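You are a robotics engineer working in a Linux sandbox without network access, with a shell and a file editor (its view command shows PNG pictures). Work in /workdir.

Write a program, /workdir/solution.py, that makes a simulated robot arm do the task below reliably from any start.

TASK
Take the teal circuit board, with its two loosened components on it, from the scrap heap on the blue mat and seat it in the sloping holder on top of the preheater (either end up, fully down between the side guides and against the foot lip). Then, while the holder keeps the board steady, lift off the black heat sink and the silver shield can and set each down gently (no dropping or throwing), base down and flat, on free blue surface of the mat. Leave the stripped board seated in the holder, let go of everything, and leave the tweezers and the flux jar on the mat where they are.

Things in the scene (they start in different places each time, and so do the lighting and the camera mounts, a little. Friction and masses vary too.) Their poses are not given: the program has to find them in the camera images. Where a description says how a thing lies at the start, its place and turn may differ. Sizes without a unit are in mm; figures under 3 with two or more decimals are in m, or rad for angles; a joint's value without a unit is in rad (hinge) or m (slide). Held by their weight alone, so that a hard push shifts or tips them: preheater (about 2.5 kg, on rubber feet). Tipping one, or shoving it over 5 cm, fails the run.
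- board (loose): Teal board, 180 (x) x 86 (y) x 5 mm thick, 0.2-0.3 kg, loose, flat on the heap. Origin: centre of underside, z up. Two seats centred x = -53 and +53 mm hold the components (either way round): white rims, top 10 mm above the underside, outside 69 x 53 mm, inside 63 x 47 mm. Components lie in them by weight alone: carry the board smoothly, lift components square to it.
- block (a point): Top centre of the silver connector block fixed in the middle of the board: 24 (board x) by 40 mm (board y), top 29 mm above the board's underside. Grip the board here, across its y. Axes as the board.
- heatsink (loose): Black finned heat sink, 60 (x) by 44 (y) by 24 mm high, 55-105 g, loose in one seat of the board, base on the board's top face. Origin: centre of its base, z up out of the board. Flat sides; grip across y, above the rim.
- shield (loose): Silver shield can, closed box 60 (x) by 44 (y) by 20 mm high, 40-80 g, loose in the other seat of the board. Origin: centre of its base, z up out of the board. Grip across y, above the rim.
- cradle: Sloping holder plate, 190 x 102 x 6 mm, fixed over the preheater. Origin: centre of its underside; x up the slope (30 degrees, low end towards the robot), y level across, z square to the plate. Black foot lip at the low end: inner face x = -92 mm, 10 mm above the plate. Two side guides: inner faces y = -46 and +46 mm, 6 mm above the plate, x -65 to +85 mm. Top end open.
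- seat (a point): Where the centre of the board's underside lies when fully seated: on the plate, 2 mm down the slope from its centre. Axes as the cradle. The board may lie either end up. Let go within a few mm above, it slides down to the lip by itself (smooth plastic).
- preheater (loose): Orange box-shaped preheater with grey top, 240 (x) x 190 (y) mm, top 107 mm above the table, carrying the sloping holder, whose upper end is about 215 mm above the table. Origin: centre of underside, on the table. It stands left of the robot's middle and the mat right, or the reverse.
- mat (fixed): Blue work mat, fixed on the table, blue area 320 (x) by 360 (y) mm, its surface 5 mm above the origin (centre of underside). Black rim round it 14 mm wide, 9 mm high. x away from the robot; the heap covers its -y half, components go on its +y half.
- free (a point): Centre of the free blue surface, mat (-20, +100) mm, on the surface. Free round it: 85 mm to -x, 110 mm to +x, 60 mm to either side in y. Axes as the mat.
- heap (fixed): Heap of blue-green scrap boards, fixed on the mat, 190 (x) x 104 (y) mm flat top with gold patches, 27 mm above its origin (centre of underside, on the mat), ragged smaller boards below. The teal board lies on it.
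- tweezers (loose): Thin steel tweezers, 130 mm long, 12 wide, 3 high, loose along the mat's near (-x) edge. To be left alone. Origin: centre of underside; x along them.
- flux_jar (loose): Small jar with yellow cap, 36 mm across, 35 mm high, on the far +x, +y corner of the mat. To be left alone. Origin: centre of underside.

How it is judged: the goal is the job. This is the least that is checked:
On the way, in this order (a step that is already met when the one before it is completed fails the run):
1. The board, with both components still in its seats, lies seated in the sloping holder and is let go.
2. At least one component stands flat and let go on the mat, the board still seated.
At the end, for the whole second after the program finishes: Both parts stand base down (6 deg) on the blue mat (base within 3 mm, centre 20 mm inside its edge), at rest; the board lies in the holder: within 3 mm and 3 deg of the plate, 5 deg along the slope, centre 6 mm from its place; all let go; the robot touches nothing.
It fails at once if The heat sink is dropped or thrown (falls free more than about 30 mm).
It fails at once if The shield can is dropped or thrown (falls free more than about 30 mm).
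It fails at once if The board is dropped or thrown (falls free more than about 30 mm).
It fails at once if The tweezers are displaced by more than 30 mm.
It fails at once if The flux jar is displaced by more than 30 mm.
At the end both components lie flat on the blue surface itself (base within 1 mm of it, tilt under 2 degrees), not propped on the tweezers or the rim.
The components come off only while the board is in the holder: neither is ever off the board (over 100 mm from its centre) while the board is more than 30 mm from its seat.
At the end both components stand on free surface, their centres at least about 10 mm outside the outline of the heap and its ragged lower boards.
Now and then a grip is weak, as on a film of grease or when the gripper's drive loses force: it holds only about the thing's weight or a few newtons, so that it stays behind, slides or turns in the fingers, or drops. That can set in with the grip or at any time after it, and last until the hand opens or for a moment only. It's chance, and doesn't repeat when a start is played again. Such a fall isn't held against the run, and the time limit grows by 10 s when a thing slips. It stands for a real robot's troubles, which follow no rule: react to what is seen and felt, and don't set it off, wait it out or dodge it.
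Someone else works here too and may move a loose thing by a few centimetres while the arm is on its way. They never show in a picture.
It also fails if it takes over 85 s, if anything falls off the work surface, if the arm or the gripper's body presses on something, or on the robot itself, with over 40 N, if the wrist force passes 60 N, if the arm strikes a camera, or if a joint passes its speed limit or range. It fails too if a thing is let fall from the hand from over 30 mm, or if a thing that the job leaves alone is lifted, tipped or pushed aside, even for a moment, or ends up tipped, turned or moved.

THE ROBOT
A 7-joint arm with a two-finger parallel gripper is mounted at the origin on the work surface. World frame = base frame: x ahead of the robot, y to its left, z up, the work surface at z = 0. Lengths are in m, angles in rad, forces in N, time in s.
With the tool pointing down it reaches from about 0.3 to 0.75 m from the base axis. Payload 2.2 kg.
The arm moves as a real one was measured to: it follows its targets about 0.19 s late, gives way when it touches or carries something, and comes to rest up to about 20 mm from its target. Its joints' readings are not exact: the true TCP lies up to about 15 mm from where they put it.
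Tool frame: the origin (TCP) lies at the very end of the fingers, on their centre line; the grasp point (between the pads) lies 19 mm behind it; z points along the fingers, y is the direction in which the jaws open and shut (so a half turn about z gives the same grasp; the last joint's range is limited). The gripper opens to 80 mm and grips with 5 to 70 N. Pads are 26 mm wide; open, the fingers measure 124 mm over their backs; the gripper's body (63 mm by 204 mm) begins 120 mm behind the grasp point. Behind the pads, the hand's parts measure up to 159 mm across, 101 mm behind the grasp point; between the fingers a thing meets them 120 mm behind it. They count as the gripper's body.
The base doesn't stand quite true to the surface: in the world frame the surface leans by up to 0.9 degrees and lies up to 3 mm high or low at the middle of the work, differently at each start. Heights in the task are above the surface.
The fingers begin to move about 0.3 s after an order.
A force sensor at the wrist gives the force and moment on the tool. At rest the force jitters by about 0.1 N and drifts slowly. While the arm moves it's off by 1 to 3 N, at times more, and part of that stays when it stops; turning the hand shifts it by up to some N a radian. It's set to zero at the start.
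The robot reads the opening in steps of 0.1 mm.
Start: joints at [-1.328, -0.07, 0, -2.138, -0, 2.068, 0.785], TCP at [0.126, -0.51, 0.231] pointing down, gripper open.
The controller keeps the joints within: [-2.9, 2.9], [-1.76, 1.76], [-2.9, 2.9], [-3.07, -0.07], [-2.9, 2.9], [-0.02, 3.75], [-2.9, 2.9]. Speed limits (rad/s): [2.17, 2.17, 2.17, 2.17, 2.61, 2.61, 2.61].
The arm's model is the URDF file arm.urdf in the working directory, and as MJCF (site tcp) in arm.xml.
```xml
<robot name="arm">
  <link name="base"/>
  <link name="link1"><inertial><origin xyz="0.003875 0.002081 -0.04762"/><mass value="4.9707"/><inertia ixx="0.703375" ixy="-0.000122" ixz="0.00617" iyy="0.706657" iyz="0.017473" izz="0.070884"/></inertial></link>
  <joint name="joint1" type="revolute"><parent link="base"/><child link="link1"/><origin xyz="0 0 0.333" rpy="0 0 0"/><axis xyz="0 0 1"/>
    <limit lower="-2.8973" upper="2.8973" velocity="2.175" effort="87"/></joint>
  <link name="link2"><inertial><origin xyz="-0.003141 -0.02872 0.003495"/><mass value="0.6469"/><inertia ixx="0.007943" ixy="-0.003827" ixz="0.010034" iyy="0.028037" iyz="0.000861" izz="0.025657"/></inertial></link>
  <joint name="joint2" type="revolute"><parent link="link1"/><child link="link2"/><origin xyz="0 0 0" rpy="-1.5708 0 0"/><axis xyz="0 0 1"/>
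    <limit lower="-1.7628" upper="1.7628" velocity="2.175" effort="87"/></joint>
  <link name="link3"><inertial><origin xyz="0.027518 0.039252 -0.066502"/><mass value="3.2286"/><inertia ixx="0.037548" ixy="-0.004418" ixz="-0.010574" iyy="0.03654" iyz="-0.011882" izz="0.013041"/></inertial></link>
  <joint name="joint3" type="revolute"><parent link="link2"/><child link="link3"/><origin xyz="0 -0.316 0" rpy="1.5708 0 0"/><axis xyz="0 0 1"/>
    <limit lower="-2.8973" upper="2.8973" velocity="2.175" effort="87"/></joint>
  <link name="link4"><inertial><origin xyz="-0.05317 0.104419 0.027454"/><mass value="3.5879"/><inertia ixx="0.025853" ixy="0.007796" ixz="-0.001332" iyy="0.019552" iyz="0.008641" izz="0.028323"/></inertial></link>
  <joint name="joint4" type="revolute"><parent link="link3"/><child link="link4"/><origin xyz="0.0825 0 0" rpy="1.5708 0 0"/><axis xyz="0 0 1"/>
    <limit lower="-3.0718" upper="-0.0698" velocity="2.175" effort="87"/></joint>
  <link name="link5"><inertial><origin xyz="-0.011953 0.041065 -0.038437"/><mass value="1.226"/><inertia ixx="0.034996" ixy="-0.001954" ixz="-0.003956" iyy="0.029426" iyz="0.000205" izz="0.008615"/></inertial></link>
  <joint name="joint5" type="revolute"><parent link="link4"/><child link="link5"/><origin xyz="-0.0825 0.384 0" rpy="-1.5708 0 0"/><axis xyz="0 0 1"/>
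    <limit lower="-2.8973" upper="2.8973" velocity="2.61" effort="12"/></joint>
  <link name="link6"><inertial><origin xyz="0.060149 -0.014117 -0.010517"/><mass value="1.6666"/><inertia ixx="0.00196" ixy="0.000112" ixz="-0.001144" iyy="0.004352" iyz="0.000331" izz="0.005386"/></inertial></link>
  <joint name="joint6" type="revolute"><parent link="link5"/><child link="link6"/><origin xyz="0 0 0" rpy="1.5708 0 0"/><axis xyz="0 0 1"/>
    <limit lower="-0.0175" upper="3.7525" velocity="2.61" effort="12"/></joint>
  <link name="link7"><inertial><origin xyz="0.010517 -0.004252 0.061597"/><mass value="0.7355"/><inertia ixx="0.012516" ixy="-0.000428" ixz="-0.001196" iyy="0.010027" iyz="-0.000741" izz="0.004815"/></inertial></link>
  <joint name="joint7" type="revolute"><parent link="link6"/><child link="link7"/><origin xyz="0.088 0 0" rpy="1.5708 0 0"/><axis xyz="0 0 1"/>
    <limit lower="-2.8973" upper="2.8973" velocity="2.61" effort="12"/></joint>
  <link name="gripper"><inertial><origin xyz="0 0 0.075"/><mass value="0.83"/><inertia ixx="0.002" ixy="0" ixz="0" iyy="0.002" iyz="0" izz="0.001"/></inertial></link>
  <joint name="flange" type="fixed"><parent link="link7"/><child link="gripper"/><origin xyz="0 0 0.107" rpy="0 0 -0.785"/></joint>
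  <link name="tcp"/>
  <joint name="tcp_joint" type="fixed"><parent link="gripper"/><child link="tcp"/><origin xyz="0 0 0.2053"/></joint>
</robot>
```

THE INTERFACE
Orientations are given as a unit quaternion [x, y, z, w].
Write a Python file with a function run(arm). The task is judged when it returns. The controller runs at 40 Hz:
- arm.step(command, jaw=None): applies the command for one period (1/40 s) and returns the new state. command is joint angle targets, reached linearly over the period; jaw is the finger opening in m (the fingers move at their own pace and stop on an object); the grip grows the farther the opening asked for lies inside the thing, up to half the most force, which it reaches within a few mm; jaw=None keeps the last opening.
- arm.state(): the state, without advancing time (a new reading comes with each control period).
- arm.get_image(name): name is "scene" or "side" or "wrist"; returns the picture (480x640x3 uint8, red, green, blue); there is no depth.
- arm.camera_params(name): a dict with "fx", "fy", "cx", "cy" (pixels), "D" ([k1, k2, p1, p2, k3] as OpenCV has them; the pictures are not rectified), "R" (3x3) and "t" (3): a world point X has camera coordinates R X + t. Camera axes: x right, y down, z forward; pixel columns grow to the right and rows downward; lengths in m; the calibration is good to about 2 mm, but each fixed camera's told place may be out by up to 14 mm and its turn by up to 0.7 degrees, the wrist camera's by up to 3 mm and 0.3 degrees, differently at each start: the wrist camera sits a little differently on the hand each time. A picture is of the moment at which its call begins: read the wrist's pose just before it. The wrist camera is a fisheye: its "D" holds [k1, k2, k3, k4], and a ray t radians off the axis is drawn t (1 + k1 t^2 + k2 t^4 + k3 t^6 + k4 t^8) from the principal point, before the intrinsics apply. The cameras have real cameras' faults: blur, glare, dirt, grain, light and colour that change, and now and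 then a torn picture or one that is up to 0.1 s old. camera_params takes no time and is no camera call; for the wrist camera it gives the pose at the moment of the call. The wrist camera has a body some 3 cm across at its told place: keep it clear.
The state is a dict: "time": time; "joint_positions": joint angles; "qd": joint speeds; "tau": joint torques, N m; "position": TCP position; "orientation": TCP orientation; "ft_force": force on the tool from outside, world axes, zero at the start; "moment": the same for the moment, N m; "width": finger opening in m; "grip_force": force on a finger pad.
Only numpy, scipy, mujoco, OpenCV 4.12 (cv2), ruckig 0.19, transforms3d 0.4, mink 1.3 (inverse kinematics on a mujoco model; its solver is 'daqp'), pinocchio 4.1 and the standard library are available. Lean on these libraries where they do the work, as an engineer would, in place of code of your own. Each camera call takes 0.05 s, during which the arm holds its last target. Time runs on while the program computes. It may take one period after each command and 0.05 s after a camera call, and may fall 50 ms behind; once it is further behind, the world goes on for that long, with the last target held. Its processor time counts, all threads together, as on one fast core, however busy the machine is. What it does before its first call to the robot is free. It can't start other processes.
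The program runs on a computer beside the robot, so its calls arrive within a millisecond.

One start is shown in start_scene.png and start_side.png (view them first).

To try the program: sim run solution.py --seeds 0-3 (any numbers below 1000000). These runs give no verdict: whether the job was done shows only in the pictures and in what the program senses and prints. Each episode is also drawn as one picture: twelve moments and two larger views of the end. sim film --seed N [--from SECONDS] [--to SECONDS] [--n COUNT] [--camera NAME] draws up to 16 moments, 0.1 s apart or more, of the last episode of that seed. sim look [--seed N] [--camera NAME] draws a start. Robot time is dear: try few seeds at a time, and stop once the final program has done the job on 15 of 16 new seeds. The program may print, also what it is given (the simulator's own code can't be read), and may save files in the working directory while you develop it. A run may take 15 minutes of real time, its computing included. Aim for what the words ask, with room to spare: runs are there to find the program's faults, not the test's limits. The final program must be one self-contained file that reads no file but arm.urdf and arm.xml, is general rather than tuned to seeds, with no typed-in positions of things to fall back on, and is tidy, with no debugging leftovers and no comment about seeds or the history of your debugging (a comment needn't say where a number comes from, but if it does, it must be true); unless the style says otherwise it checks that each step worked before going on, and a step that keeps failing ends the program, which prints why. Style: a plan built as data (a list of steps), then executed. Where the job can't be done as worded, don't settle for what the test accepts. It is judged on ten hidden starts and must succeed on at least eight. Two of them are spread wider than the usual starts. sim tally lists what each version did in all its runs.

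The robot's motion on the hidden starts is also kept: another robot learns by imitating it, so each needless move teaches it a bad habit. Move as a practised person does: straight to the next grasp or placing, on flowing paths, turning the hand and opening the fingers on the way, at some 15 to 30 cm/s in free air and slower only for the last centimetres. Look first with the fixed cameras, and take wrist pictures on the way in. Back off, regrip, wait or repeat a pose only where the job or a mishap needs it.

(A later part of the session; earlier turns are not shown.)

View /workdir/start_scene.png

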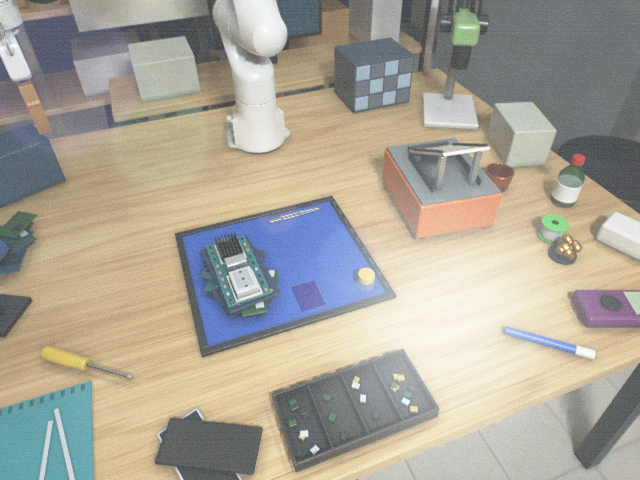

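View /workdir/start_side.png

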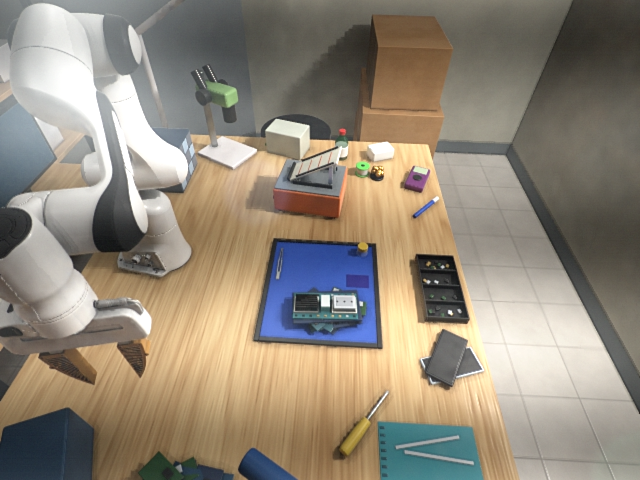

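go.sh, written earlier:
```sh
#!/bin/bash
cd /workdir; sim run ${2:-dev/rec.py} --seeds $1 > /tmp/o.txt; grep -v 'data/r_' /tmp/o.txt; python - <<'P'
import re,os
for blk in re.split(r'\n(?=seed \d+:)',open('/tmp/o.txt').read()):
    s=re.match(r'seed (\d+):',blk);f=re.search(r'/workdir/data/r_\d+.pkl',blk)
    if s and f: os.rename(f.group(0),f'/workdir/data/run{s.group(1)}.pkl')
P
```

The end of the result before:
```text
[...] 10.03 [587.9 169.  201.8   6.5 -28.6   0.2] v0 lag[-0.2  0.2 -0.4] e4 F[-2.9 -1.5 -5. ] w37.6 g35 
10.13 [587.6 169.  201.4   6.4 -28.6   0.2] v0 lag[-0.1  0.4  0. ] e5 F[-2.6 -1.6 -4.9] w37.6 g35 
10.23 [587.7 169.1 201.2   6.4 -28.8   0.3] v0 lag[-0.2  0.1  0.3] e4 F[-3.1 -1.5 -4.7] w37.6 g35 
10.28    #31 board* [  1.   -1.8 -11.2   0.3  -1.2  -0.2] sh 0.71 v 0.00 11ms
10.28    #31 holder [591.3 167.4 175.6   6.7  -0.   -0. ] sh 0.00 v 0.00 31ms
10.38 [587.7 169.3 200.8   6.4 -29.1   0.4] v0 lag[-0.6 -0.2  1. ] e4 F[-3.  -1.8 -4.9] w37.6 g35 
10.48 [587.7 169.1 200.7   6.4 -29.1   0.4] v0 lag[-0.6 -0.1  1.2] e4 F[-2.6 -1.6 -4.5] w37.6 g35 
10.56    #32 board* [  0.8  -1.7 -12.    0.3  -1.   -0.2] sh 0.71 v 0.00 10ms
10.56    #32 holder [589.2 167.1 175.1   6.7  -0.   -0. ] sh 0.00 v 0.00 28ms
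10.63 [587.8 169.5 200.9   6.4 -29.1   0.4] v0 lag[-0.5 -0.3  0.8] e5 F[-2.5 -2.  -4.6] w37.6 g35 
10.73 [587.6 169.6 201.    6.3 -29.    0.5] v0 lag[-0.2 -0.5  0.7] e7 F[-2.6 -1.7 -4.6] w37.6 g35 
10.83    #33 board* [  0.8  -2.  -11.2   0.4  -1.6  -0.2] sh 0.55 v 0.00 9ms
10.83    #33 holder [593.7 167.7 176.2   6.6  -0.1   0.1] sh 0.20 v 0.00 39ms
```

```bash
cd /workdir; export OMP_NUM_THREADS=1; cat > dev/ov.py <<'E'
from util import *
L=pickle.load(open(f'/workdir/data/run{sys.argv[1]}.pkl','rb'));V=Vision();ims=[]
for i in map(int,sys.argv[2].split(',')):
    pic=Picture(*L['pics'][i][1]);fs=[f for f in L['fits'] if f['pic']==i];poses=dict(fs[-1]['scene']) if fs else {}
    for f in fs:
        poses[f['name']]=f['pose']
        if f['name']=='board': poses.update({n:f['pose']@T for n,T in f['riding'].items()})
    ims.append(overlay(V,pic,poses,{f['name'] for f in fs},3)[100:1060,600:1260] if len(sys.argv)<4 else overlay(V,pic,poses,{f['name'] for f in fs},1.03))
montage(ims,3)
E
python dev/ov.py 0 8,10,17,21,24,28
```

View /workdir/pics/o.png

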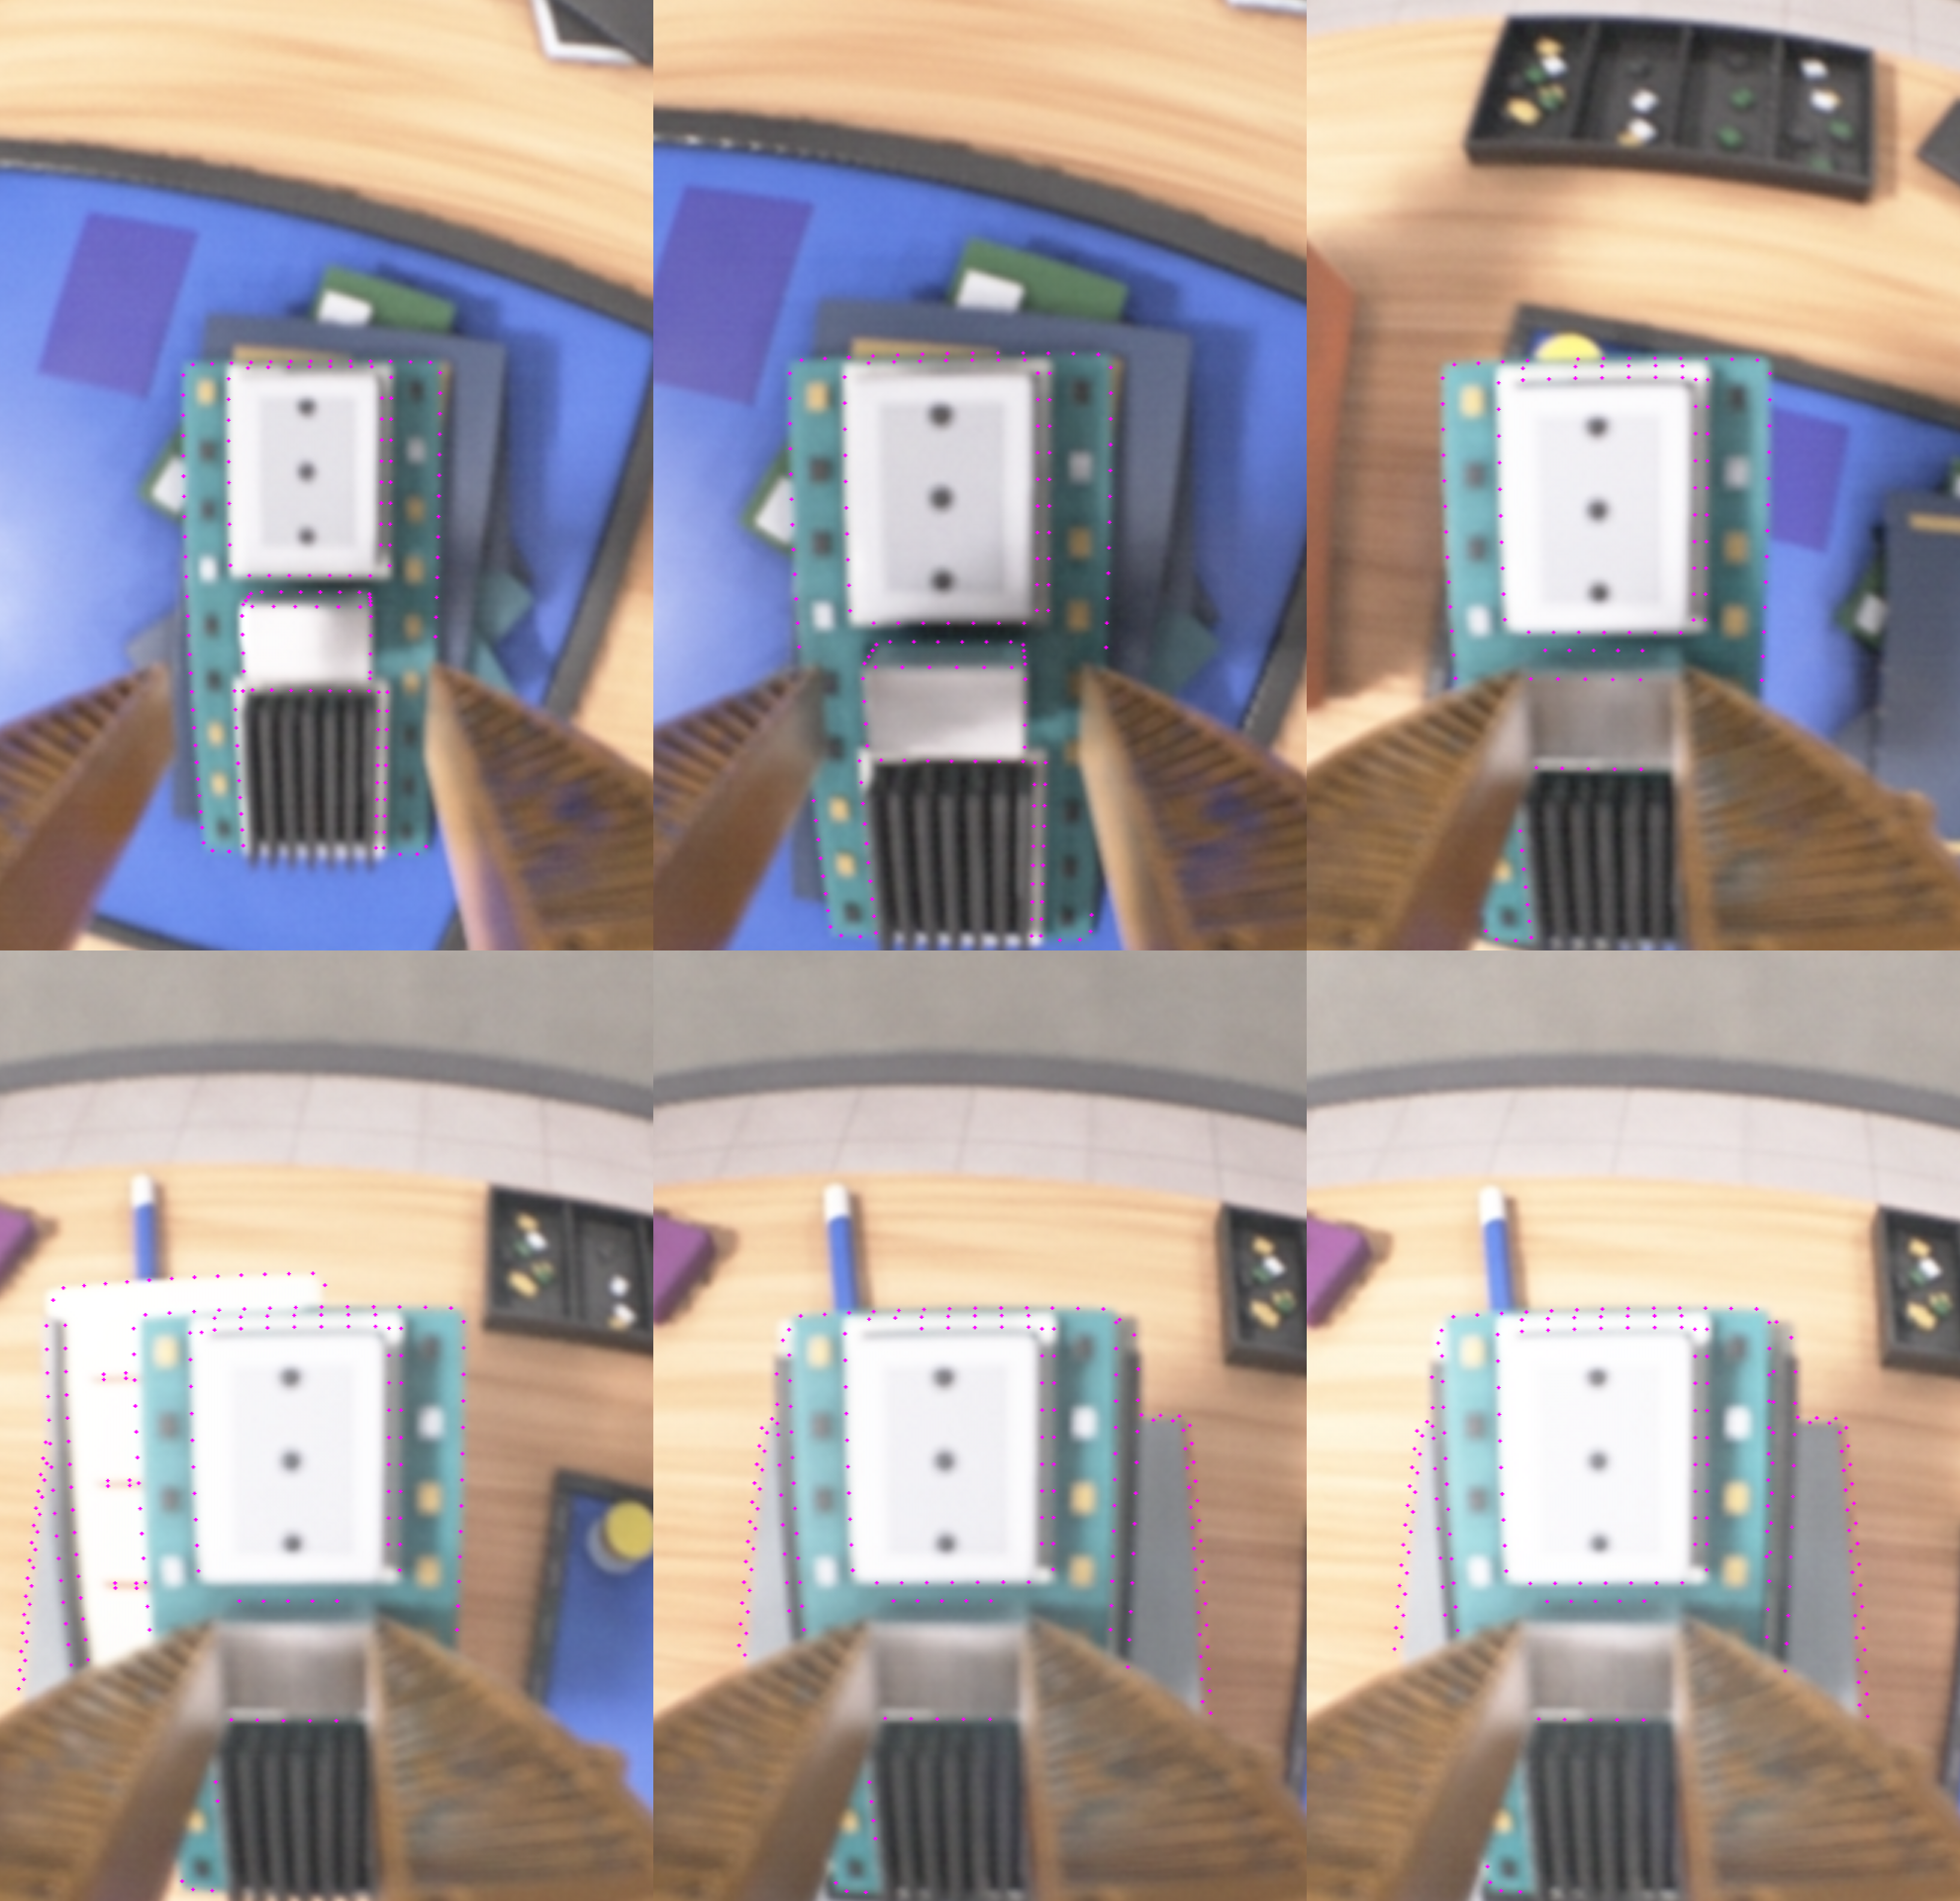

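```bash
cd /workdir; export OMP_NUM_THREADS=1; cat > dev/ed.py <<'E'
def edit(*pairs,fn='/workdir/solution.py'):
    s=open(fn).read()
    for a,b in pairs:
        assert s.count(a)==1,(s.count(a),a)
        s=s.replace(a,b)
    open(fn,'w').write(s)
E
python - <<'E'
import sys;sys.path.insert(0,'dev');from ed import edit
edit(("              box(pm(12), pm(20), (5, 29), SILVER),","              box(pm(12), pm(20), (5, 28.6), TEAL, edges=False),      # the block's sides mirror the board\n              box(pm(12), pm(20), (28.6, 29), SILVER),"),
("min(np.sum(matched & kind) / (np.sum(kind) + 2) for kind in (crosswise, ~crosswise))","min((np.sum(matched & kind) + 12 * matched.mean()) / (np.sum(kind) + 12)\n                        for kind in (crosswise, ~crosswise))"),
("""        for steps, blur in searches:
            found, _ =""","""        first = self.vision.fit(picture, poses, name, expected, np.minimum(sigma, TRACKED))
        if first[1] > SURE:
            return first
        for steps, blur in searches:
            found, _ ="""),
("""        fits = [self.vision.fit(picture, self.loaded({**poses, name: T}), name, T, sigma)
                for T in ([expected, found] if apart > 3 * MM else [expected])]
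        return max(fits, key=lambda fit: fit[1])
""","""        if apart < 3 * MM:
            return first
        second = self.vision.fit(picture, self.loaded({**poses, name: found}), name, found, sigma)
        return second if second[1] > first[1] + 0.05 else first
"""),
("""            pose, share = self.best_fit(picture, name, [], GRIPPED)
            if share < MATCH + 0.15:
                pose, share = self""","""            pose, share = self"""),
("MATCH = 0.4     # least share of matching edges for a sighting","MATCH, SURE = 0.4, 0.6      # shares of matching edges: for a sighting, and to search no further"),
("GRIPPED = np","TRACKED = np.array([1 * MM] * 3 + [.5 * DEG, .5 * DEG, 1 * DEG])\nGRIPPED = np"),
("""            if hand.time > self.looked + every and any(map(self.in_view, names)):
                picture = hand.picture('wrist')
                self.looked = hand.time
                for name in filter(self.in_view, names):
                    self.sight(picture, name)
""","""            if hand.time > self.looked + every and any(map(self.in_view, names)):
                picture = hand.picture('wrist')
                self.looked = hand.time
                self.pending = deque((picture, name, self.held) for name in names if self.in_view(name))
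            if self.pending:        # one fit a period, so that the arm is not kept waiting
                picture, name, held = self.pending.popleft()
                if held == self.held:
                    self.sight(picture, name)
"""),
("        self.looked = -np.inf","        self.looked, self.pending = -np.inf, deque()"),
("self.watch('board', 'holder')","self.watch('holder', 'board')"),
("self.watch(name, 'mat', every","self.watch('mat', name, every"),
("self.travel(at(7, 45)","self.travel(at(-15, 45)"),("2.5, at(7, 45)","2.5, at(-15, 45)"),
)
E
dev/go.sh 0-3; python dev/log.py 0 4 7.5 30
```

```text
seed 0: ran (22.24 s, 1.27 s of it while the program computed)
  peaks (forces smoothed over 0.04 s; joint_speed as a share of its limit): {'wrist_N': 6.32, 'joint_speed': 0.9}
  printed:
    contact [ 4.8 -0.3  6.9  0.1 -0.1 -0. ]
    seated [-2.   0.9  4.7  0.9 -0.2  0. ]
    contact [ 36.5 101.4  18.   -0.    1.1   0.3]
    contact [-49.6  99.6  11.3  -0.1  -0.1  -0. ]
seed 1: ran (11.86 s, 1.43 s of it while the program computed)
  peaks (forces smoothed over 0.04 s; joint_speed as a share of its limit): {'wrist_N': 5.06, 'joint_speed': 0.33}
  printed:
    stopped the board did not line up with the holder
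seed 2: ran (12.12 s, 1.57 s of it while the program computed)
  peaks (forces smoothed over 0.04 s; joint_speed as a share of its limit): {'wrist_N': 5.21, 'joint_speed': 0.34}; upsets: ['preheater was moved 19 mm at 8.0 s']
  printed:
    stopped the board did not line up with the holder
seed 3: ran (22.03 s, 1.08 s of it while the program computed)
  peaks (forces smoothed over 0.04 s; joint_speed as a share of its limit): {'wrist_N': 5.41, 'joint_speed': 0.47}; upsets: ['preheater was moved 25 mm at 6.7 s']
  printed:
    contact [ 5.9  0.3  6.1 -0.1 -0.2 -0. ]
    seated [-1.1 -0.3  2.1  0.4 -0.2  0.1]
    contact [ 35.7 100.4  -1.2  -0.    0.   -0. ]
    stopped the hand did not come to rest at the shield
seed 0 drawn, picture: /workdir/pics/film_23_0.png
seed 1 drawn, picture: /workdir/pics/film_23_1.png
seed 2 drawn, picture: /workdir/pics/film_23_2.png
seed 3 drawn, picture: /workdir/pics/film_23_3.png
4 run
7.55 == until
7.55 == line
7.55 [558.1 165.8 210.9   7.1 -28.6   0.3] v12 lag[ 0.  -2.6  1.6] e11 F[-1.8 -0.5 -5.5] w37.7 g35 
7.65 [566.6 165.  206.8   6.9 -28.5   0.5] v9 lag[-0.3  0.4  1.1] e6 F[-3.8 -2.7 -5.2] w37.7 g35 
7.75    #22 holder [597.4 168.  174.5   6.6  -0.1   0.3] sh 0.49 v 0.09 39ms
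7.75    #22 board* [-0.1 -1.9 -9.4  0.2 -1.7 -0.1] sh 0.70 v 0.09 14ms
7.80 [580.2 166.5 202.9   6.7 -28.5   0.3] v10 lag[ 0.3  1.6 -0.6] e4 F[-2.2 -0.9 -4.6] w37.7 g35 
7.88 == touch
7.90 [587.4 168.4 200.6   6.4 -28.5   0.4] v7 lag[ 0.7  0.8 -1.3] e5 F[-2.1 -0.7 -4.3] w37.7 g35 
8.00 [591.  169.6 199.1   6.3 -28.5   0.5] v3 lag[ 0.6  0.  -1.1] e3 F[-2.7 -1.6 -4.8] w37.7 g35 X
8.10 [591.6 169.7 197.9   6.2 -28.4   0.5] v1 lag[ 0.4 -0.4 -0.1] e4 F[-3.  -1.5 -4.9] w37.7 g35 X
8.20 [591.6 169.1 196.5   6.3 -28.3   0.5] v1 lag[0.6 0.  0.7] e4 F[-3.2 -1.6 -4.4] w37.7 g35 X
8.30 [592.1 168.9 194.5   6.3 -28.3   0.5] v2 lag[0.6 0.3 1. ] e4 F[-2.6 -1.9 -4.4] w37.7 g35 X
8.40 [592.9 169.  192.2   6.3 -28.4   0.5] v2 lag[0.6 0.4 0.9] e4 F[-4.  -2.1 -3.2] w37.7 g35 X
8.47 == hold
8.47 == release
8.47 == until
8.50 [593.7 169.2 191.1   6.3 -28.5   0.5] v1 lag[ 0.7  0.4 -1. ] e4 F[-6.2 -2.5 -0.5] w37.7 g35 X
8.60 [594.  169.4 191.4   6.3 -28.6   0.4] v0 lag[ 0.3  0.2 -1.3] e10 F[-4.9 -2.5 -1.2] w37.7 g35 X
8.70 [594.  169.4 191.4   6.3 -28.6   0.4] v0 lag[ 0.3  0.1 -1.4] e7 F[-4.7 -2.2 -1.9] w37.7 g35 X
8.80 [594.  169.5 191.5   6.3 -28.6   0.4] v0 lag[ 0.3  0.1 -1.4] e6 F[-4.  -2.  -2.5] w38.6 g10 X
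8.85 == hold
8.85 == until
8.90 [594.7 169.6 192.4   6.3 -28.7   0.5] v2 lag[-0.3 -0.  -0.4] e3 F[-3.  -2.1 -1.5] w46.2 g0 
8.97    #23 board [592.5 168.  177.5   7.  -30.2   0. ] sh 0.65 v 0.02 40ms
8.97    #23 holder [596.6 167.5 174.4   6.2  -0.    0.4] sh 0.48 v 0.02 29ms
9.04 == line
9.09    #24 board [592.5 168.1 177.3   6.8 -30.2   0.1] sh 0.67 v 0.02 12ms
9.17 [595.1 170.  192.8   6.3 -28.8   0.5] v0 lag[-1.1 -0.5 -1.1] e3 F[-3.1 -1.9 -1.2] w69.0 g0 
9.27 [593.5 169.7 190.7   6.4 -28.7   0.4] v5 lag[-1.  -0.4 -0.5] e4 F[-1.7 -1.7 -0.5] w69.9 g0 
9.37    #25 board [592.5 168.4 177.    6.8 -30.2   0.1] sh 0.69 v 0.07 11ms
9.42 [584.5 168.7 182.7   6.4 -28.6   0.4] v10 lag[-0.3 -0.3  3.1] e9 F[-2.7 -1.9 -0.6] w70.0 g0 
9.52 [576.  168.2 177.8   6.5 -28.9   0.4] v10 lag[-0.9 -0.5  3.7] e12 F[-2.9 -1.4 -1.6] w70.0 g0 
9.54 == until
9.54 == line
9.64    #26 board [592.3 169.3 177.4   7.1 -30.3  -0.2] sh 0.40 v 0.11 36ms
9.67 [560.3 167.  171.4   6.6 -29.5   0.3] v12 lag[-0.9 -1.2  2.1] e8 F[-2.3 -2.4 -0.2] w70.0 g0 
9.77 [550.3 165.5 167.7   6.7 -29.8   0.2] v10 lag[-0.2 -0.7  0.9] e2 F[-3.3 -1.3 -1.2] w70.0 g0 
9.87 [543.1 164.3 165.    6.8 -30.1   0.1] v6 lag[ 0.2 -0.2 -0.2] e2 F[-3.7 -1.9 -1.6] w70.0 g0 
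9.92 == until
9.92 == line
9.92    #27 board [591.5 170.  177.4   7.  -30.   -0.1] sh 0.55 v 0.06 55ms
10.07 [538.6 163.4 162.7   6.9 -30.2   0. ] v0 lag[ 1.1  0.4 -0. ] e4 F[-2.9 -2.1 -1.9] w70.0 g0 
10.17 [538.5 163.8 162.7   6.9 -30.2   0. ] v1 lag[1.  0.5 0.1] e4 F[-2.8 -1.4 -0.9] w70.0 g0 
10.27 [538.2 164.6 162.6   7.  -30.2  -0. ] v1 lag[1.1 0.1 0.2] e5 F[-3.1 -1.9 -1.7] w70.0 g0 
10.37 [538.1 165.1 162.6   7.1 -30.2  -0. ] v0 lag[ 1.1 -0.1  0.3] e5 F[-2.8 -1.9 -1.1] w63.8 g0 
10.47 [538.1 165.1 162.6   7.1 -30.2  -0. ] v0 lag[ 1.  -0.1  0.4] e6 F[-2.6 -1.6 -1.3] w54.2 g0 
10.49 == until
10.57 [538.1 164.9 162.5   7.  -30.2  -0. ] v0 lag[1.  0.1 0.4] e6 F[-3.  -1.2 -1.2] w44.3 g0 X
10.62 == hold
10.62 == line
10.69    #28 heatsink* [ 0.2 -1.3 -8.3  0.1  0.1 -0.1] sh 0.64 v 0.00 6ms
10.72 [538.1 164.9 162.5   7.  -30.2  -0. ] v0 lag[0. 0. 0.] e1 F[-3.1 -1.8 -0.4] w41.6 g35 
10.82 [538.2 164.8 162.8   6.9 -30.2   0. ] v1 lag[-0.1 -0.   0. ] e2 F[-3.  -2.1 -2.4] w41.6 g35 
10.92 [538.1 164.7 164.5   6.8 -30.2   0.1] v3 lag[-0.8  0.  -0.2] e2 F[-1.9 -2.  -2.8] w41.6 g35 
10.97 == travel
10.97    #29 heatsink* [ 0.3 -0.9 -5.5  0.1  4.7 -0.1] sh 0.61 v 0.03 25ms
11.07 [534.5 164.6 171.7   6.9 -30.2   0.1] v7 lag[-1.4 -0.4 -0.1] e5 F[-2.  -1.3 -3. ] w41.6 g35 
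11.17 [530.1 163.5 177.9   6.9 -30.1   0.1] v8 lag[-1.4 -0.4  0.6] e6 F[-4.1 -0.5 -2.6] w41.6 g35 
11.27 [526.4 157.4 182.5   6.6 -29.5   0.1] v10 lag[-0.8  0.   0.8] e4 F[-4.1 -0.4 -1.1] w41.6 g35 
11.39    #30 heatsink* [-10.9   0.8 -13.3   0.   39.5  -0.1] sh 0.47 v 0.16 24ms
11.42 [525.2 132.7 181.5   5.5 -27.3   0.1] v20 lag[-0.2  0.6 -0.1] e3 F[-3.3 -2.4 -3.8] w41.6 g35 
11.52 [526.1 110.6 176.9   4.5 -25.4  -0. ] v23 lag[-0.3 -0.5 -1.3] e5 F[-3.3 -1.4 -3.2] w41.6 g35 
11.62 [526.1  85.7 170.    3.2 -23.1   0.1] v26 lag[ 1.4 -1.5 -1.5] e8 F[-3.6 -2.3 -1.2] w41.6 g35 
11.72 [527.9  59.6 162.8   1.9 -21.7   0.1] v27 lag[ 1.8 -0.4 -1.6] e8 F[-2.4 -2.9 -0.2] w41.6 g35 
11.82    #31 mat [ 522.7 -191.5    7.8   -4.4   -0.3   -0.2] sh 0.98 v 0.28 30ms
11.82    #31 heatsink* [-10.7   0.9 -13.3   0.1  39.5  -0.1] sh 0.56 v 0.28 20ms
11.92 [532.   10.5 145.4  -0.4 -21.1  -0. ] v22 lag[ 0.7  1.4 -0.5] e9 F[-1.2 -3.8 -1.2] w41.6 g35 
12.02 [534.4  -6.3 137.5  -1.5 -21.3   0.2] v21 lag[ 0.4 -5.7 -1.8] e14 F[-2.8 -0.9 -2. ] w41.6 g35 
12.12 [538.3 -30.8 126.3  -2.9 -21.7   0.4] v30 lag[-1.2 -6.2 -2.5] e7 F[-2.3 -1.5 -0.7] w41.6 g35 
12.24    #32 mat [ 520.4 -191.2    7.    -4.6    0.    -0.7] sh 0.86 v 0.33 9ms
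12.24    #32 heatsink* [-10.4   0.5 -13.2  -0.4  39.5  -0.4] sh 0.38 v 0.33 18ms
12.27 [542.  -72.2 101.8  -4.7 -22.   -0. ] v32 lag[0.9 4.2 0.7] e10 F[-2.8 -0.2 -2.1] w41.6 g35 
12.37 [544.8 -92.1  84.9  -5.4 -22.6  -0.4] v20 lag[ 2.7 10.4  2.1] e57 F[-2.6 -3.  -3.5] w41.6 g35 
12.47 [551.2 -95.6  73.7  -5.5 -24.8  -0.2] v11 lag[0.5 7.1 0.5] e23 F[-3.4 -1.4 -2.5] w41.6 g35 
12.57 [556.  -92.2  68.7  -5.2 -27.1  -0.4] v6 lag[-1.4  0.7 -0.4] e13 F[-2.5  0.7 -2.8] w41.6 g35 
12.67    #33 mat [ 519.3 -190.9    7.5   -4.6   -0.    -1. ] sh 0.94 v 0.03 9ms
12.67    #33 heatsink* [-10.4   1.  -13.1   0.1  39.5  -0.1] sh 0.67 v 0.03 4ms
12.72 [557.6 -97.7  67.7  -4.9 -29.8  -1.6] v10 lag[0.7 3.8 1.2] e38 F[-2.8 -2.4 -1.5] w41.6 g35 
12.74 == line
12.82 [ 559.3 -102.3   67.2   -5.1  -32.3   -1.8] v4 lag[ 2.3 11.9  3.5] e25 F[-2.1 -2.3 -2.3] w41.6 g35 
12.92 [560.7 -99.   69.5  -5.  -35.9  -0.7] v6 lag[0.5 7.3 1.7] e13 F[-2.8 -2.2 -3.9] w41.6 g35 
13.02 [ 560.8 -101.5   72.2   -4.8  -38.4   -0.5] v5 lag[ 0.1  5.9 -1.4] e37 F[-2.2 -4.  -2.1] w41.6 g35 
13.09    #34 mat [ 518.1 -190.7    7.2   -4.7    0.1   -1.2] sh 0.98 v 0.04 8ms
13.09    #34 heatsink* [-10.2   1.  -12.9  -0.1  39.5  -0.2] sh 0.62 v 0.04 4ms
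13.17 == touch
13.17 [559.5 -96.1  64.   -4.  -39.3  -1.3] v10 lag[ 2.2  3.8 -0.2] e5 F[-2.8 -1.7 -2.2] w41.6 g35 
13.27 [560.8 -89.2  57.6  -3.4 -39.3  -1.2] v8 lag[ 1.4 -3.8 -1.3] e16 F[-2.9  0.5 -2.2] w41.6 g35 
13.37 [562.5 -88.8  49.6  -3.7 -38.8  -0.8] v9 lag[-0.2 -6.3 -1.8] e7 F[-1.8 -0.3 -2.9] w41.6 g35 
13.47 [561.7 -92.5  39.6  -4.1 -38.1  -0.8] v8 lag[ 1.1 -3.4  1.9] e26 F[-5.4  0.5  5.6] w41.6 g35 
13.49 == hold
13.49 == release
13.49 == until
13.57 [565.7 -95.2  40.1  -4.2 -38.5  -0.9] v4 lag[-2.1 -0.5 -0.8] e20 F[-2.5 -1.  -0.7] w41.6 g35 
13.67 [566.3 -95.7  40.3  -3.9 -38.6  -1.1] v0 lag[-3.5  0.7 -1.2] e7 F[-2.1 -1.3 -1.7] w41.6 g35 
13.77 [566.1 -96.1  40.1  -3.8 -38.6  -1.1] v0 lag[-3.3  1.  -1. ] e7 F[-2.  -1.2 -0.5] w41.6 g35 
13.87 == hold
13.87 == until
13.87 [565.9 -96.3  39.9  -3.8 -38.6  -1.1] v1 lag[-3.2  1.2 -0.8] e8 F[-2.2 -1.3 -1.1] w45.8 g0 
13.94 == line
13.97 [564.7 -96.5  38.8  -3.9 -38.4  -1. ] v2 lag[0.8 0.2 0.7] e3 F[-3.4 -1.   0.9] w54.9 g0 
14.02    #35 heatsink [571.3 -98.7   7.7  -5.3   1.2  -0.8] sh 0.58 v 0.02 30ms
14.12 [565.4 -93.8  39.4  -3.9 -38.5  -0.8] v0 lag[ 0.5 -2.6  0.8] e4 F[-1.8 -1.2 -1.3] w68.2 g0 
14.17 == travel
14.22 [563.2 -95.3  40.5  -3.9 -38.4  -0.9] v5 lag[ 0.9 -1.4  1.3] e3 F[-1.4 -1.4 -2.5] w69.7 g0 
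14.32 [557.8 -97.2  46.5  -3.7 -38.5  -1.2] v11 lag[1.2 1.  1.7] e7 F[-2.1 -1.4 -2.1] w70.0 g0 
14.42 [549.  -96.9  58.6  -3.6 -38.5  -1.2] v17 lag[0.6 2.2 1.4] e7 F[-1.5 -1.9 -3. ] w70.0 g0 
14.52 [538.4 -93.3  76.4  -3.4 -38.3  -1.1] v23 lag[-0.5  1.9  0.3] e4 F[-2.  -0.6 -1.5] w70.0 g0 
14.62 [528.8 -86.2  98.9  -2.6 -38.   -1.2] v26 lag[-1.9  1.4 -1.7] e4 F[-3.  -2.4 -1.7] w70.0 g0 
14.72 [520.8 -76.6 120.2  -1.8 -37.7  -2. ] v22 lag[-2.5  3.4 -3.9] e37 F[-2.6 -3.8 -0.7] w70.0 g0 
14.82 [513.9 -59.4 135.8  -1.1 -37.   -2.5] v28 lag[ 0.9  6.6 -1. ] e30 F[-5.  -1.9 -0.9] w70.0 g0 
14.92    #36 board [576.1 161.4 177.7   6.9 -30.1   0.1] sh 0.28 v 0.32 49ms
14.97 [513.7 -18.4 158.9   0.1 -36.7  -2. ] v30 lag[ 2.9 -4.9  2.9] e13 F[-3.5  0.4 -0.2] w70.0 g0 
15.07 [516.5   0.5 173.9   0.6 -36.8  -2.1] v22 lag[ 3.6 -5.4  3.3] e23 F[-4.5 -0.2 -1.5] w70.0 g0 
15.19    #37 board [592.5 169.6 178.    7.6 -30.2  -0.4] sh 0.25 v 0.26 44ms
15.22 [528.6  24.2 203.5   2.1 -35.1  -2.5] v28 lag[0.9 4.1 1.3] e10 F[-2.6 -1.4 -2.3] w70.0 g0 
15.32 [537.3  44.5 221.5   3.1 -33.4  -1. ] v26 lag[-1.3  6.6 -0.7] e20 F[-1.8 -4.2  2.3] w70.0 g0 
15.42 [545.2  69.3 232.3   4.  -32.   -0.1] v30 lag[1.2 4.3 1.8] e15 F[-2.9 -3.2  0.5] w70.0 g0 
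15.47    #38 board [590.6 167.7 176.7   7.  -30.   -0.1] sh 0.51 v 0.30 32ms
15.54 == until
15.54 == line
15.57 [561.6 107.7 249.3   5.4 -31.3  -0.1] v28 lag[ 1.3 -0.1  0.2] e5 F[-2.8 -3.  -0.9] w70.0 g0 
15.67 [573.8 130.4 256.4   6.2 -30.7  -0.1] v27 lag[ 1.9 -0.1  0.1] e6 F[-1.1 -1.7 -1.1] w70.0 g0 
15.74    #39 board [591.7 166.7 177.7   7.  -29.7  -0. ] sh 0.54 v 0.27 28ms
15.82 [594.7 159.4 257.8   6.8 -30.1  -0. ] v20 lag[ 1.2 -0.6 -0.6] e3 F[-1.7 -0.2 -0.2] w70.0 g0 
15.92 [606.2 169.2 250.9   6.9 -29.9  -0. ] v15 lag[ 0.9 -0.4 -0.9] e6 F[-1.1 -0.2 -1.6] w70.0 g0 
15.94 == until
15.94 == line
16.02    #40 board [592.6 166.9 177.5   6.8 -29.7   0.1] sh 0.77 v 0.14 10ms
16.07 [617.9 173.3 234.6   7.  -29.7  -0.1] v13 lag[ 0.4 -0.6  0.4] e3 F[-1.7 -2.  -1.1] w70.0 g0 
16.14 == until
16.14 == line
16.17 [623.3 173.6 224.7   7.  -29.7  -0. ] v10 lag[ 0.8 -0.5  1.3] e2 F[-2.8 -2.2 -1.7] w70.0 g0 
16.27 [627.7 173.6 218.2   7.  -29.7  -0. ] v6 lag[ 0.8 -0.3  1.3] e1 F[-2.3 -2.3 -1.9] w70.0 g0 
16.37 [630.1 173.6 215.4   6.9 -29.7   0. ] v2 lag[ 0.4 -0.   0.9] e1 F[-2.8 -2.4 -1.5] w70.0 g0 
16.47 [630.9 173.5 215.2   6.8 -29.7   0. ] v0 lag[0.2 0.1 0.4] e1 F[-2.8 -1.7 -1.2] w69.3 g0 
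16.57 [630.9 173.6 215.2   6.9 -29.7   0. ] v0 lag[0.3 0.  0.3] e2 F[-2.6 -1.5 -1. ] w61.5 g0 
16.67 == until
16.67 [630.8 173.7 215.2   6.9 -29.7   0.1] v0 lag[ 0.4 -0.1  0.4] e2 F[-2.8 -1.5 -1.3] w51.8 g0 
16.77 [630.8 173.8 215.2   6.9 -29.7   0.1] v0 lag[ 0.4 -0.2  0.4] e2 F[-3.1 -1.7 -1.5] w41.9 g14 X
16.79 == hold
16.79 == line
16.87    #41 shield* [-0.3 -1.6 -7.4  0.1 -0.5 -0. ] sh 0.81 v 0.00 20ms
16.92 [630.8 173.7 215.2   6.9 -29.7   0.1] v0 lag[-0. -0. -0.] e3 F[-2.9 -1.5 -1.5] w41.6 g35 
17.02 [630.9 173.8 215.3   6.9 -29.7   0.1] v0 lag[-0.1 -0.   0.2] e1 F[-2.7 -1.7 -2.2] w41.6 g35 
17.14 == travel
17.14    #42 shield* [ -2.4  -1.4 -10.7   0.1   3.9  -0. ] sh 0.75 v 0.02 17ms
17.17 [630.1 174.2 218.8   6.8 -29.8   0.1] v3 lag[-1.6 -0.8  0.9] e7 F[-2.5 -1.5 -2. ] w41.6 g35 
17.27 [627.6 173.9 224.3   6.7 -29.8   0.2] v7 lag[-2.8 -0.9  1.5] e11 F[-2.5 -1.9 -1.9] w41.6 g35 
17.37 [622.7 172.1 231.2   6.7 -29.6   0.2] v10 lag[-2.9 -0.9  1.9] e11 F[-2.4 -1.1 -2.4] w41.6 g35 
17.47 [615.1 164.8 237.1   6.5 -29.    0.1] v14 lag[-2.  -0.4  1.1] e6 F[-1.9 -0.3 -2.3] w41.6 g35 
17.54    #43 shield* [-3.7 -1.8 -5.   0.5  8.9  0. ] sh 0.75 v 0.16 20ms
17.62 [598.3 139.6 240.    5.6 -27.   -0.1] v22 lag[-0.6  0.5 -0.9] e2 F[-2.5 -0.8 -2.1] w41.6 g35 
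17.72 [585.  118.4 237.3   4.8 -25.2  -0.2] v27 lag[-1.  -0.8 -1.8] e3 F[-5.1 -0.3 -1.2] w41.6 g35 
17.82 [570.7  94.5 231.2   3.8 -23.5  -0.2] v29 lag[ 0.5 -0.2 -0.4] e2 F[-2.2 -2.2 -1.2] w41.6 g35 
17.92 [557.8  70.2 223.8   2.7 -22.5  -0.3] v28 lag[1.  1.4 0.5] e4 F[-2.1  0.2 -1.6] w41.6 g35 
17.97    #44 mat [ 521.6 -191.5    8.1   -4.8   -0.6   -0.6] sh 0.92 v 0.28 8ms
17.97    #44 shield* [-0.2 -1.7 -7.8  0.2 -7.3  0.1] sh 0.75 v 0.28 17ms
18.07 [540.1  37.8 212.1   1.3 -21.2  -0.5] v23 lag[0.8 1.6 0.5] e1 F[-3.   0.8 -0.6] w41.6 g35 
18.17 [528.9  18.3 202.8   0.4 -19.8  -0.5] v26 lag[-0.4 -1.2 -0.5] e2 F[-3.5 -1.7 -2.2] w41.6 g35 
18.27 [517.4  -3.3 191.   -0.6 -17.5  -0.4] v28 lag[-0.  -1.4 -0.2] e2 F[-3.5 -2.  -1.8] w41.6 g35 
18.37    #45 mat [ 520.1 -192.1    7.3   -4.4   -0.5   -0.3] sh 0.97 v 0.28 7ms
18.37    #45 shield* [-0.3 -1.4 -7.4 -0.3 -7.2  0.1] sh 0.56 v 0.28 15ms
18.42 [501.4 -34.4 170.   -2.  -12.1  -0.4] v26 lag[ 1.4  0.2 -0.2] e6 F[-5.4 -1.7 -0.1] w41.6 g35 
18.52 [493.8 -50.1 154.4  -2.9  -8.   -0.5] v25 lag[-0.2 -0.7 -2.2] e12 F[-4.9 -1.4 -0.6] w41.6 g35 
18.57 == line
18.62 [486.1 -64.  134.2  -3.7  -3.1  -0.5] v26 lag[ 0.9 -1.8 -3.1] e12 F[-3.8  0.4  0.5] w41.6 g35 
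18.72 [482.3 -75.9 110.2  -4.3   1.2  -0.5] v27 lag[ 0.6 -0.6 -3. ] e8 F[-2.2 -0.6 -0.2] w41.6 g35 
18.79    #46 mat [ 517.9 -191.     6.4   -4.2   -0.3    0.1] sh 0.88 v 0.27 7ms
18.79    #46 shield* [-0.8 -1.2 -7.2 -0.3 -7.2  0.1] sh 0.51 v 0.27 14ms
18.87 [481.7 -85.3  75.6  -4.4   5.3  -0.6] v21 lag[-1.8  0.8 -1.4] e5 F[-3.2 -0.1 -2.8] w41.6 g35 
18.97 == touch
18.97 [480.7 -86.4  59.2  -4.3   6.6  -0.5] v14 lag[-1.8  0.4 -0.2] e7 F[-2.6 -1.2 -1.9] w41.6 g35 
19.07 [479.4 -86.1  47.6  -4.2   7.   -0.3] v10 lag[-0.9 -0.4  1.1] e7 F[-4.  -1.6 -0.8] w41.6 g35 
19.17 [478.2 -86.1  38.4  -4.1   7.   -0.2] v9 lag[-0.4 -0.5  1.6] e6 F[-3.5 -1.6 -0.2] w41.6 g35 
19.27 [477.3 -86.4  31.3  -4.    7.   -0.1] v6 lag[ 0.2 -0.3  1.2] e2 F[-4.2 -1.3 -1.1] w41.6 g35 
19.37 [477.5 -86.8  26.9  -4.    6.9  -0.1] v4 lag[ 0.1  0.1 -0.1] e1 F[-3.4 -1.6 -1.3] w41.6 g35 X
19.47 == hold
19.47 == release
19.47 == until
19.47 [477.9 -87.   24.7  -4.1   6.8  -0.1] v1 lag[-0.3  0.4 -1.4] e4 F[-4.6 -1.4  5.2] w41.6 g35 X
19.57 [478.5 -87.1  24.7  -4.1   6.7  -0.1] v0 lag[-0.9  0.5 -2.9] e6 F[-3.  -1.   4.2] w41.6 g35 X
19.67 [478.5 -87.1  24.7  -4.1   6.7  -0. ] v0 lag[-1.   0.5 -2.9] e6 F[-3.2 -1.1  4.2] w41.6 g35 X
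19.77 [478.5 -87.1  24.7  -4.1   6.7   0. ] v0 lag[-1.   0.5 -2.9] e6 F[-3.1 -1.4  4.3] w41.6 g35 X
19.84 == hold
19.84 == until
19.87 [478.5 -86.8  24.6  -4.1   6.7   0.1] v0 lag[0. 0. 0.] e1 F[-2.9 -1.6  0.4] w47.7 g0 
19.92 == line
19.99    #47 shield [479.  -88.6  16.2  -4.2  -0.1   0. ] sh 0.51 v 0.00 20ms
20.02 [478.5 -86.5  24.6  -4.1   6.7   0.1] v0 lag[-0.  -0.5  0.1] e2 F[-2.9 -1.   0.4] w62.3 g0 
20.12 [478.5 -86.8  24.7  -4.1   6.7   0.1] v0 lag[ 0.  -0.2  0.2] e2 F[-3.  -1.1  0.1] w68.9 g0 
20.22 [479.5 -87.2  27.4  -4.1   6.6   0.1] v5 lag[-0.4  0.1  1.1] e5 F[-4.  -1.5 -0.7] w69.9 g0 
20.32 == until
20.32 [481.1 -87.5  36.7  -4.    6.6   0. ] v12 lag[-0.9  0.4  1.7] e6 F[-2.5 -1.  -1.1] w70.0 g0 
20.42 [483.1 -87.5  52.1  -4.    6.7   0. ] v17 lag[-1.2  0.5  1.7] e6 F[-2.6 -0.9 -0.4] w70.0 g0 
20.52 [484.9 -87.2  69.6  -4.1   6.7   0. ] v17 lag[-1.1  0.2  1.2] e5 F[-4.  -1.7  1. ] w70.0 g0 
20.62 [486.1 -87.   84.   -4.1   6.7   0.1] v12 lag[-0.7 -0.1  0.4] e2 F[-2.1 -1.4  0.7] w70.0 g0 
20.72 [486.4 -86.9  92.   -4.    6.7   0.1] v5 lag[-0.2 -0.3 -0.1] e1 F[-3.1 -1.5  0.4] w70.0 g0 
20.82 [486.3 -87.   94.3  -4.1   6.7   0.2] v1 lag[ 0.3 -0.3 -0.4] e2 F[-3.5 -1.3  0.6] w70.0 g0 
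20.92 [486.3 -87.2  94.4  -4.1   6.7   0.2] v0 lag[ 0.4 -0.1 -0.3] e2 F[-3.2 -1.3  0.6] w70.0 g0
```

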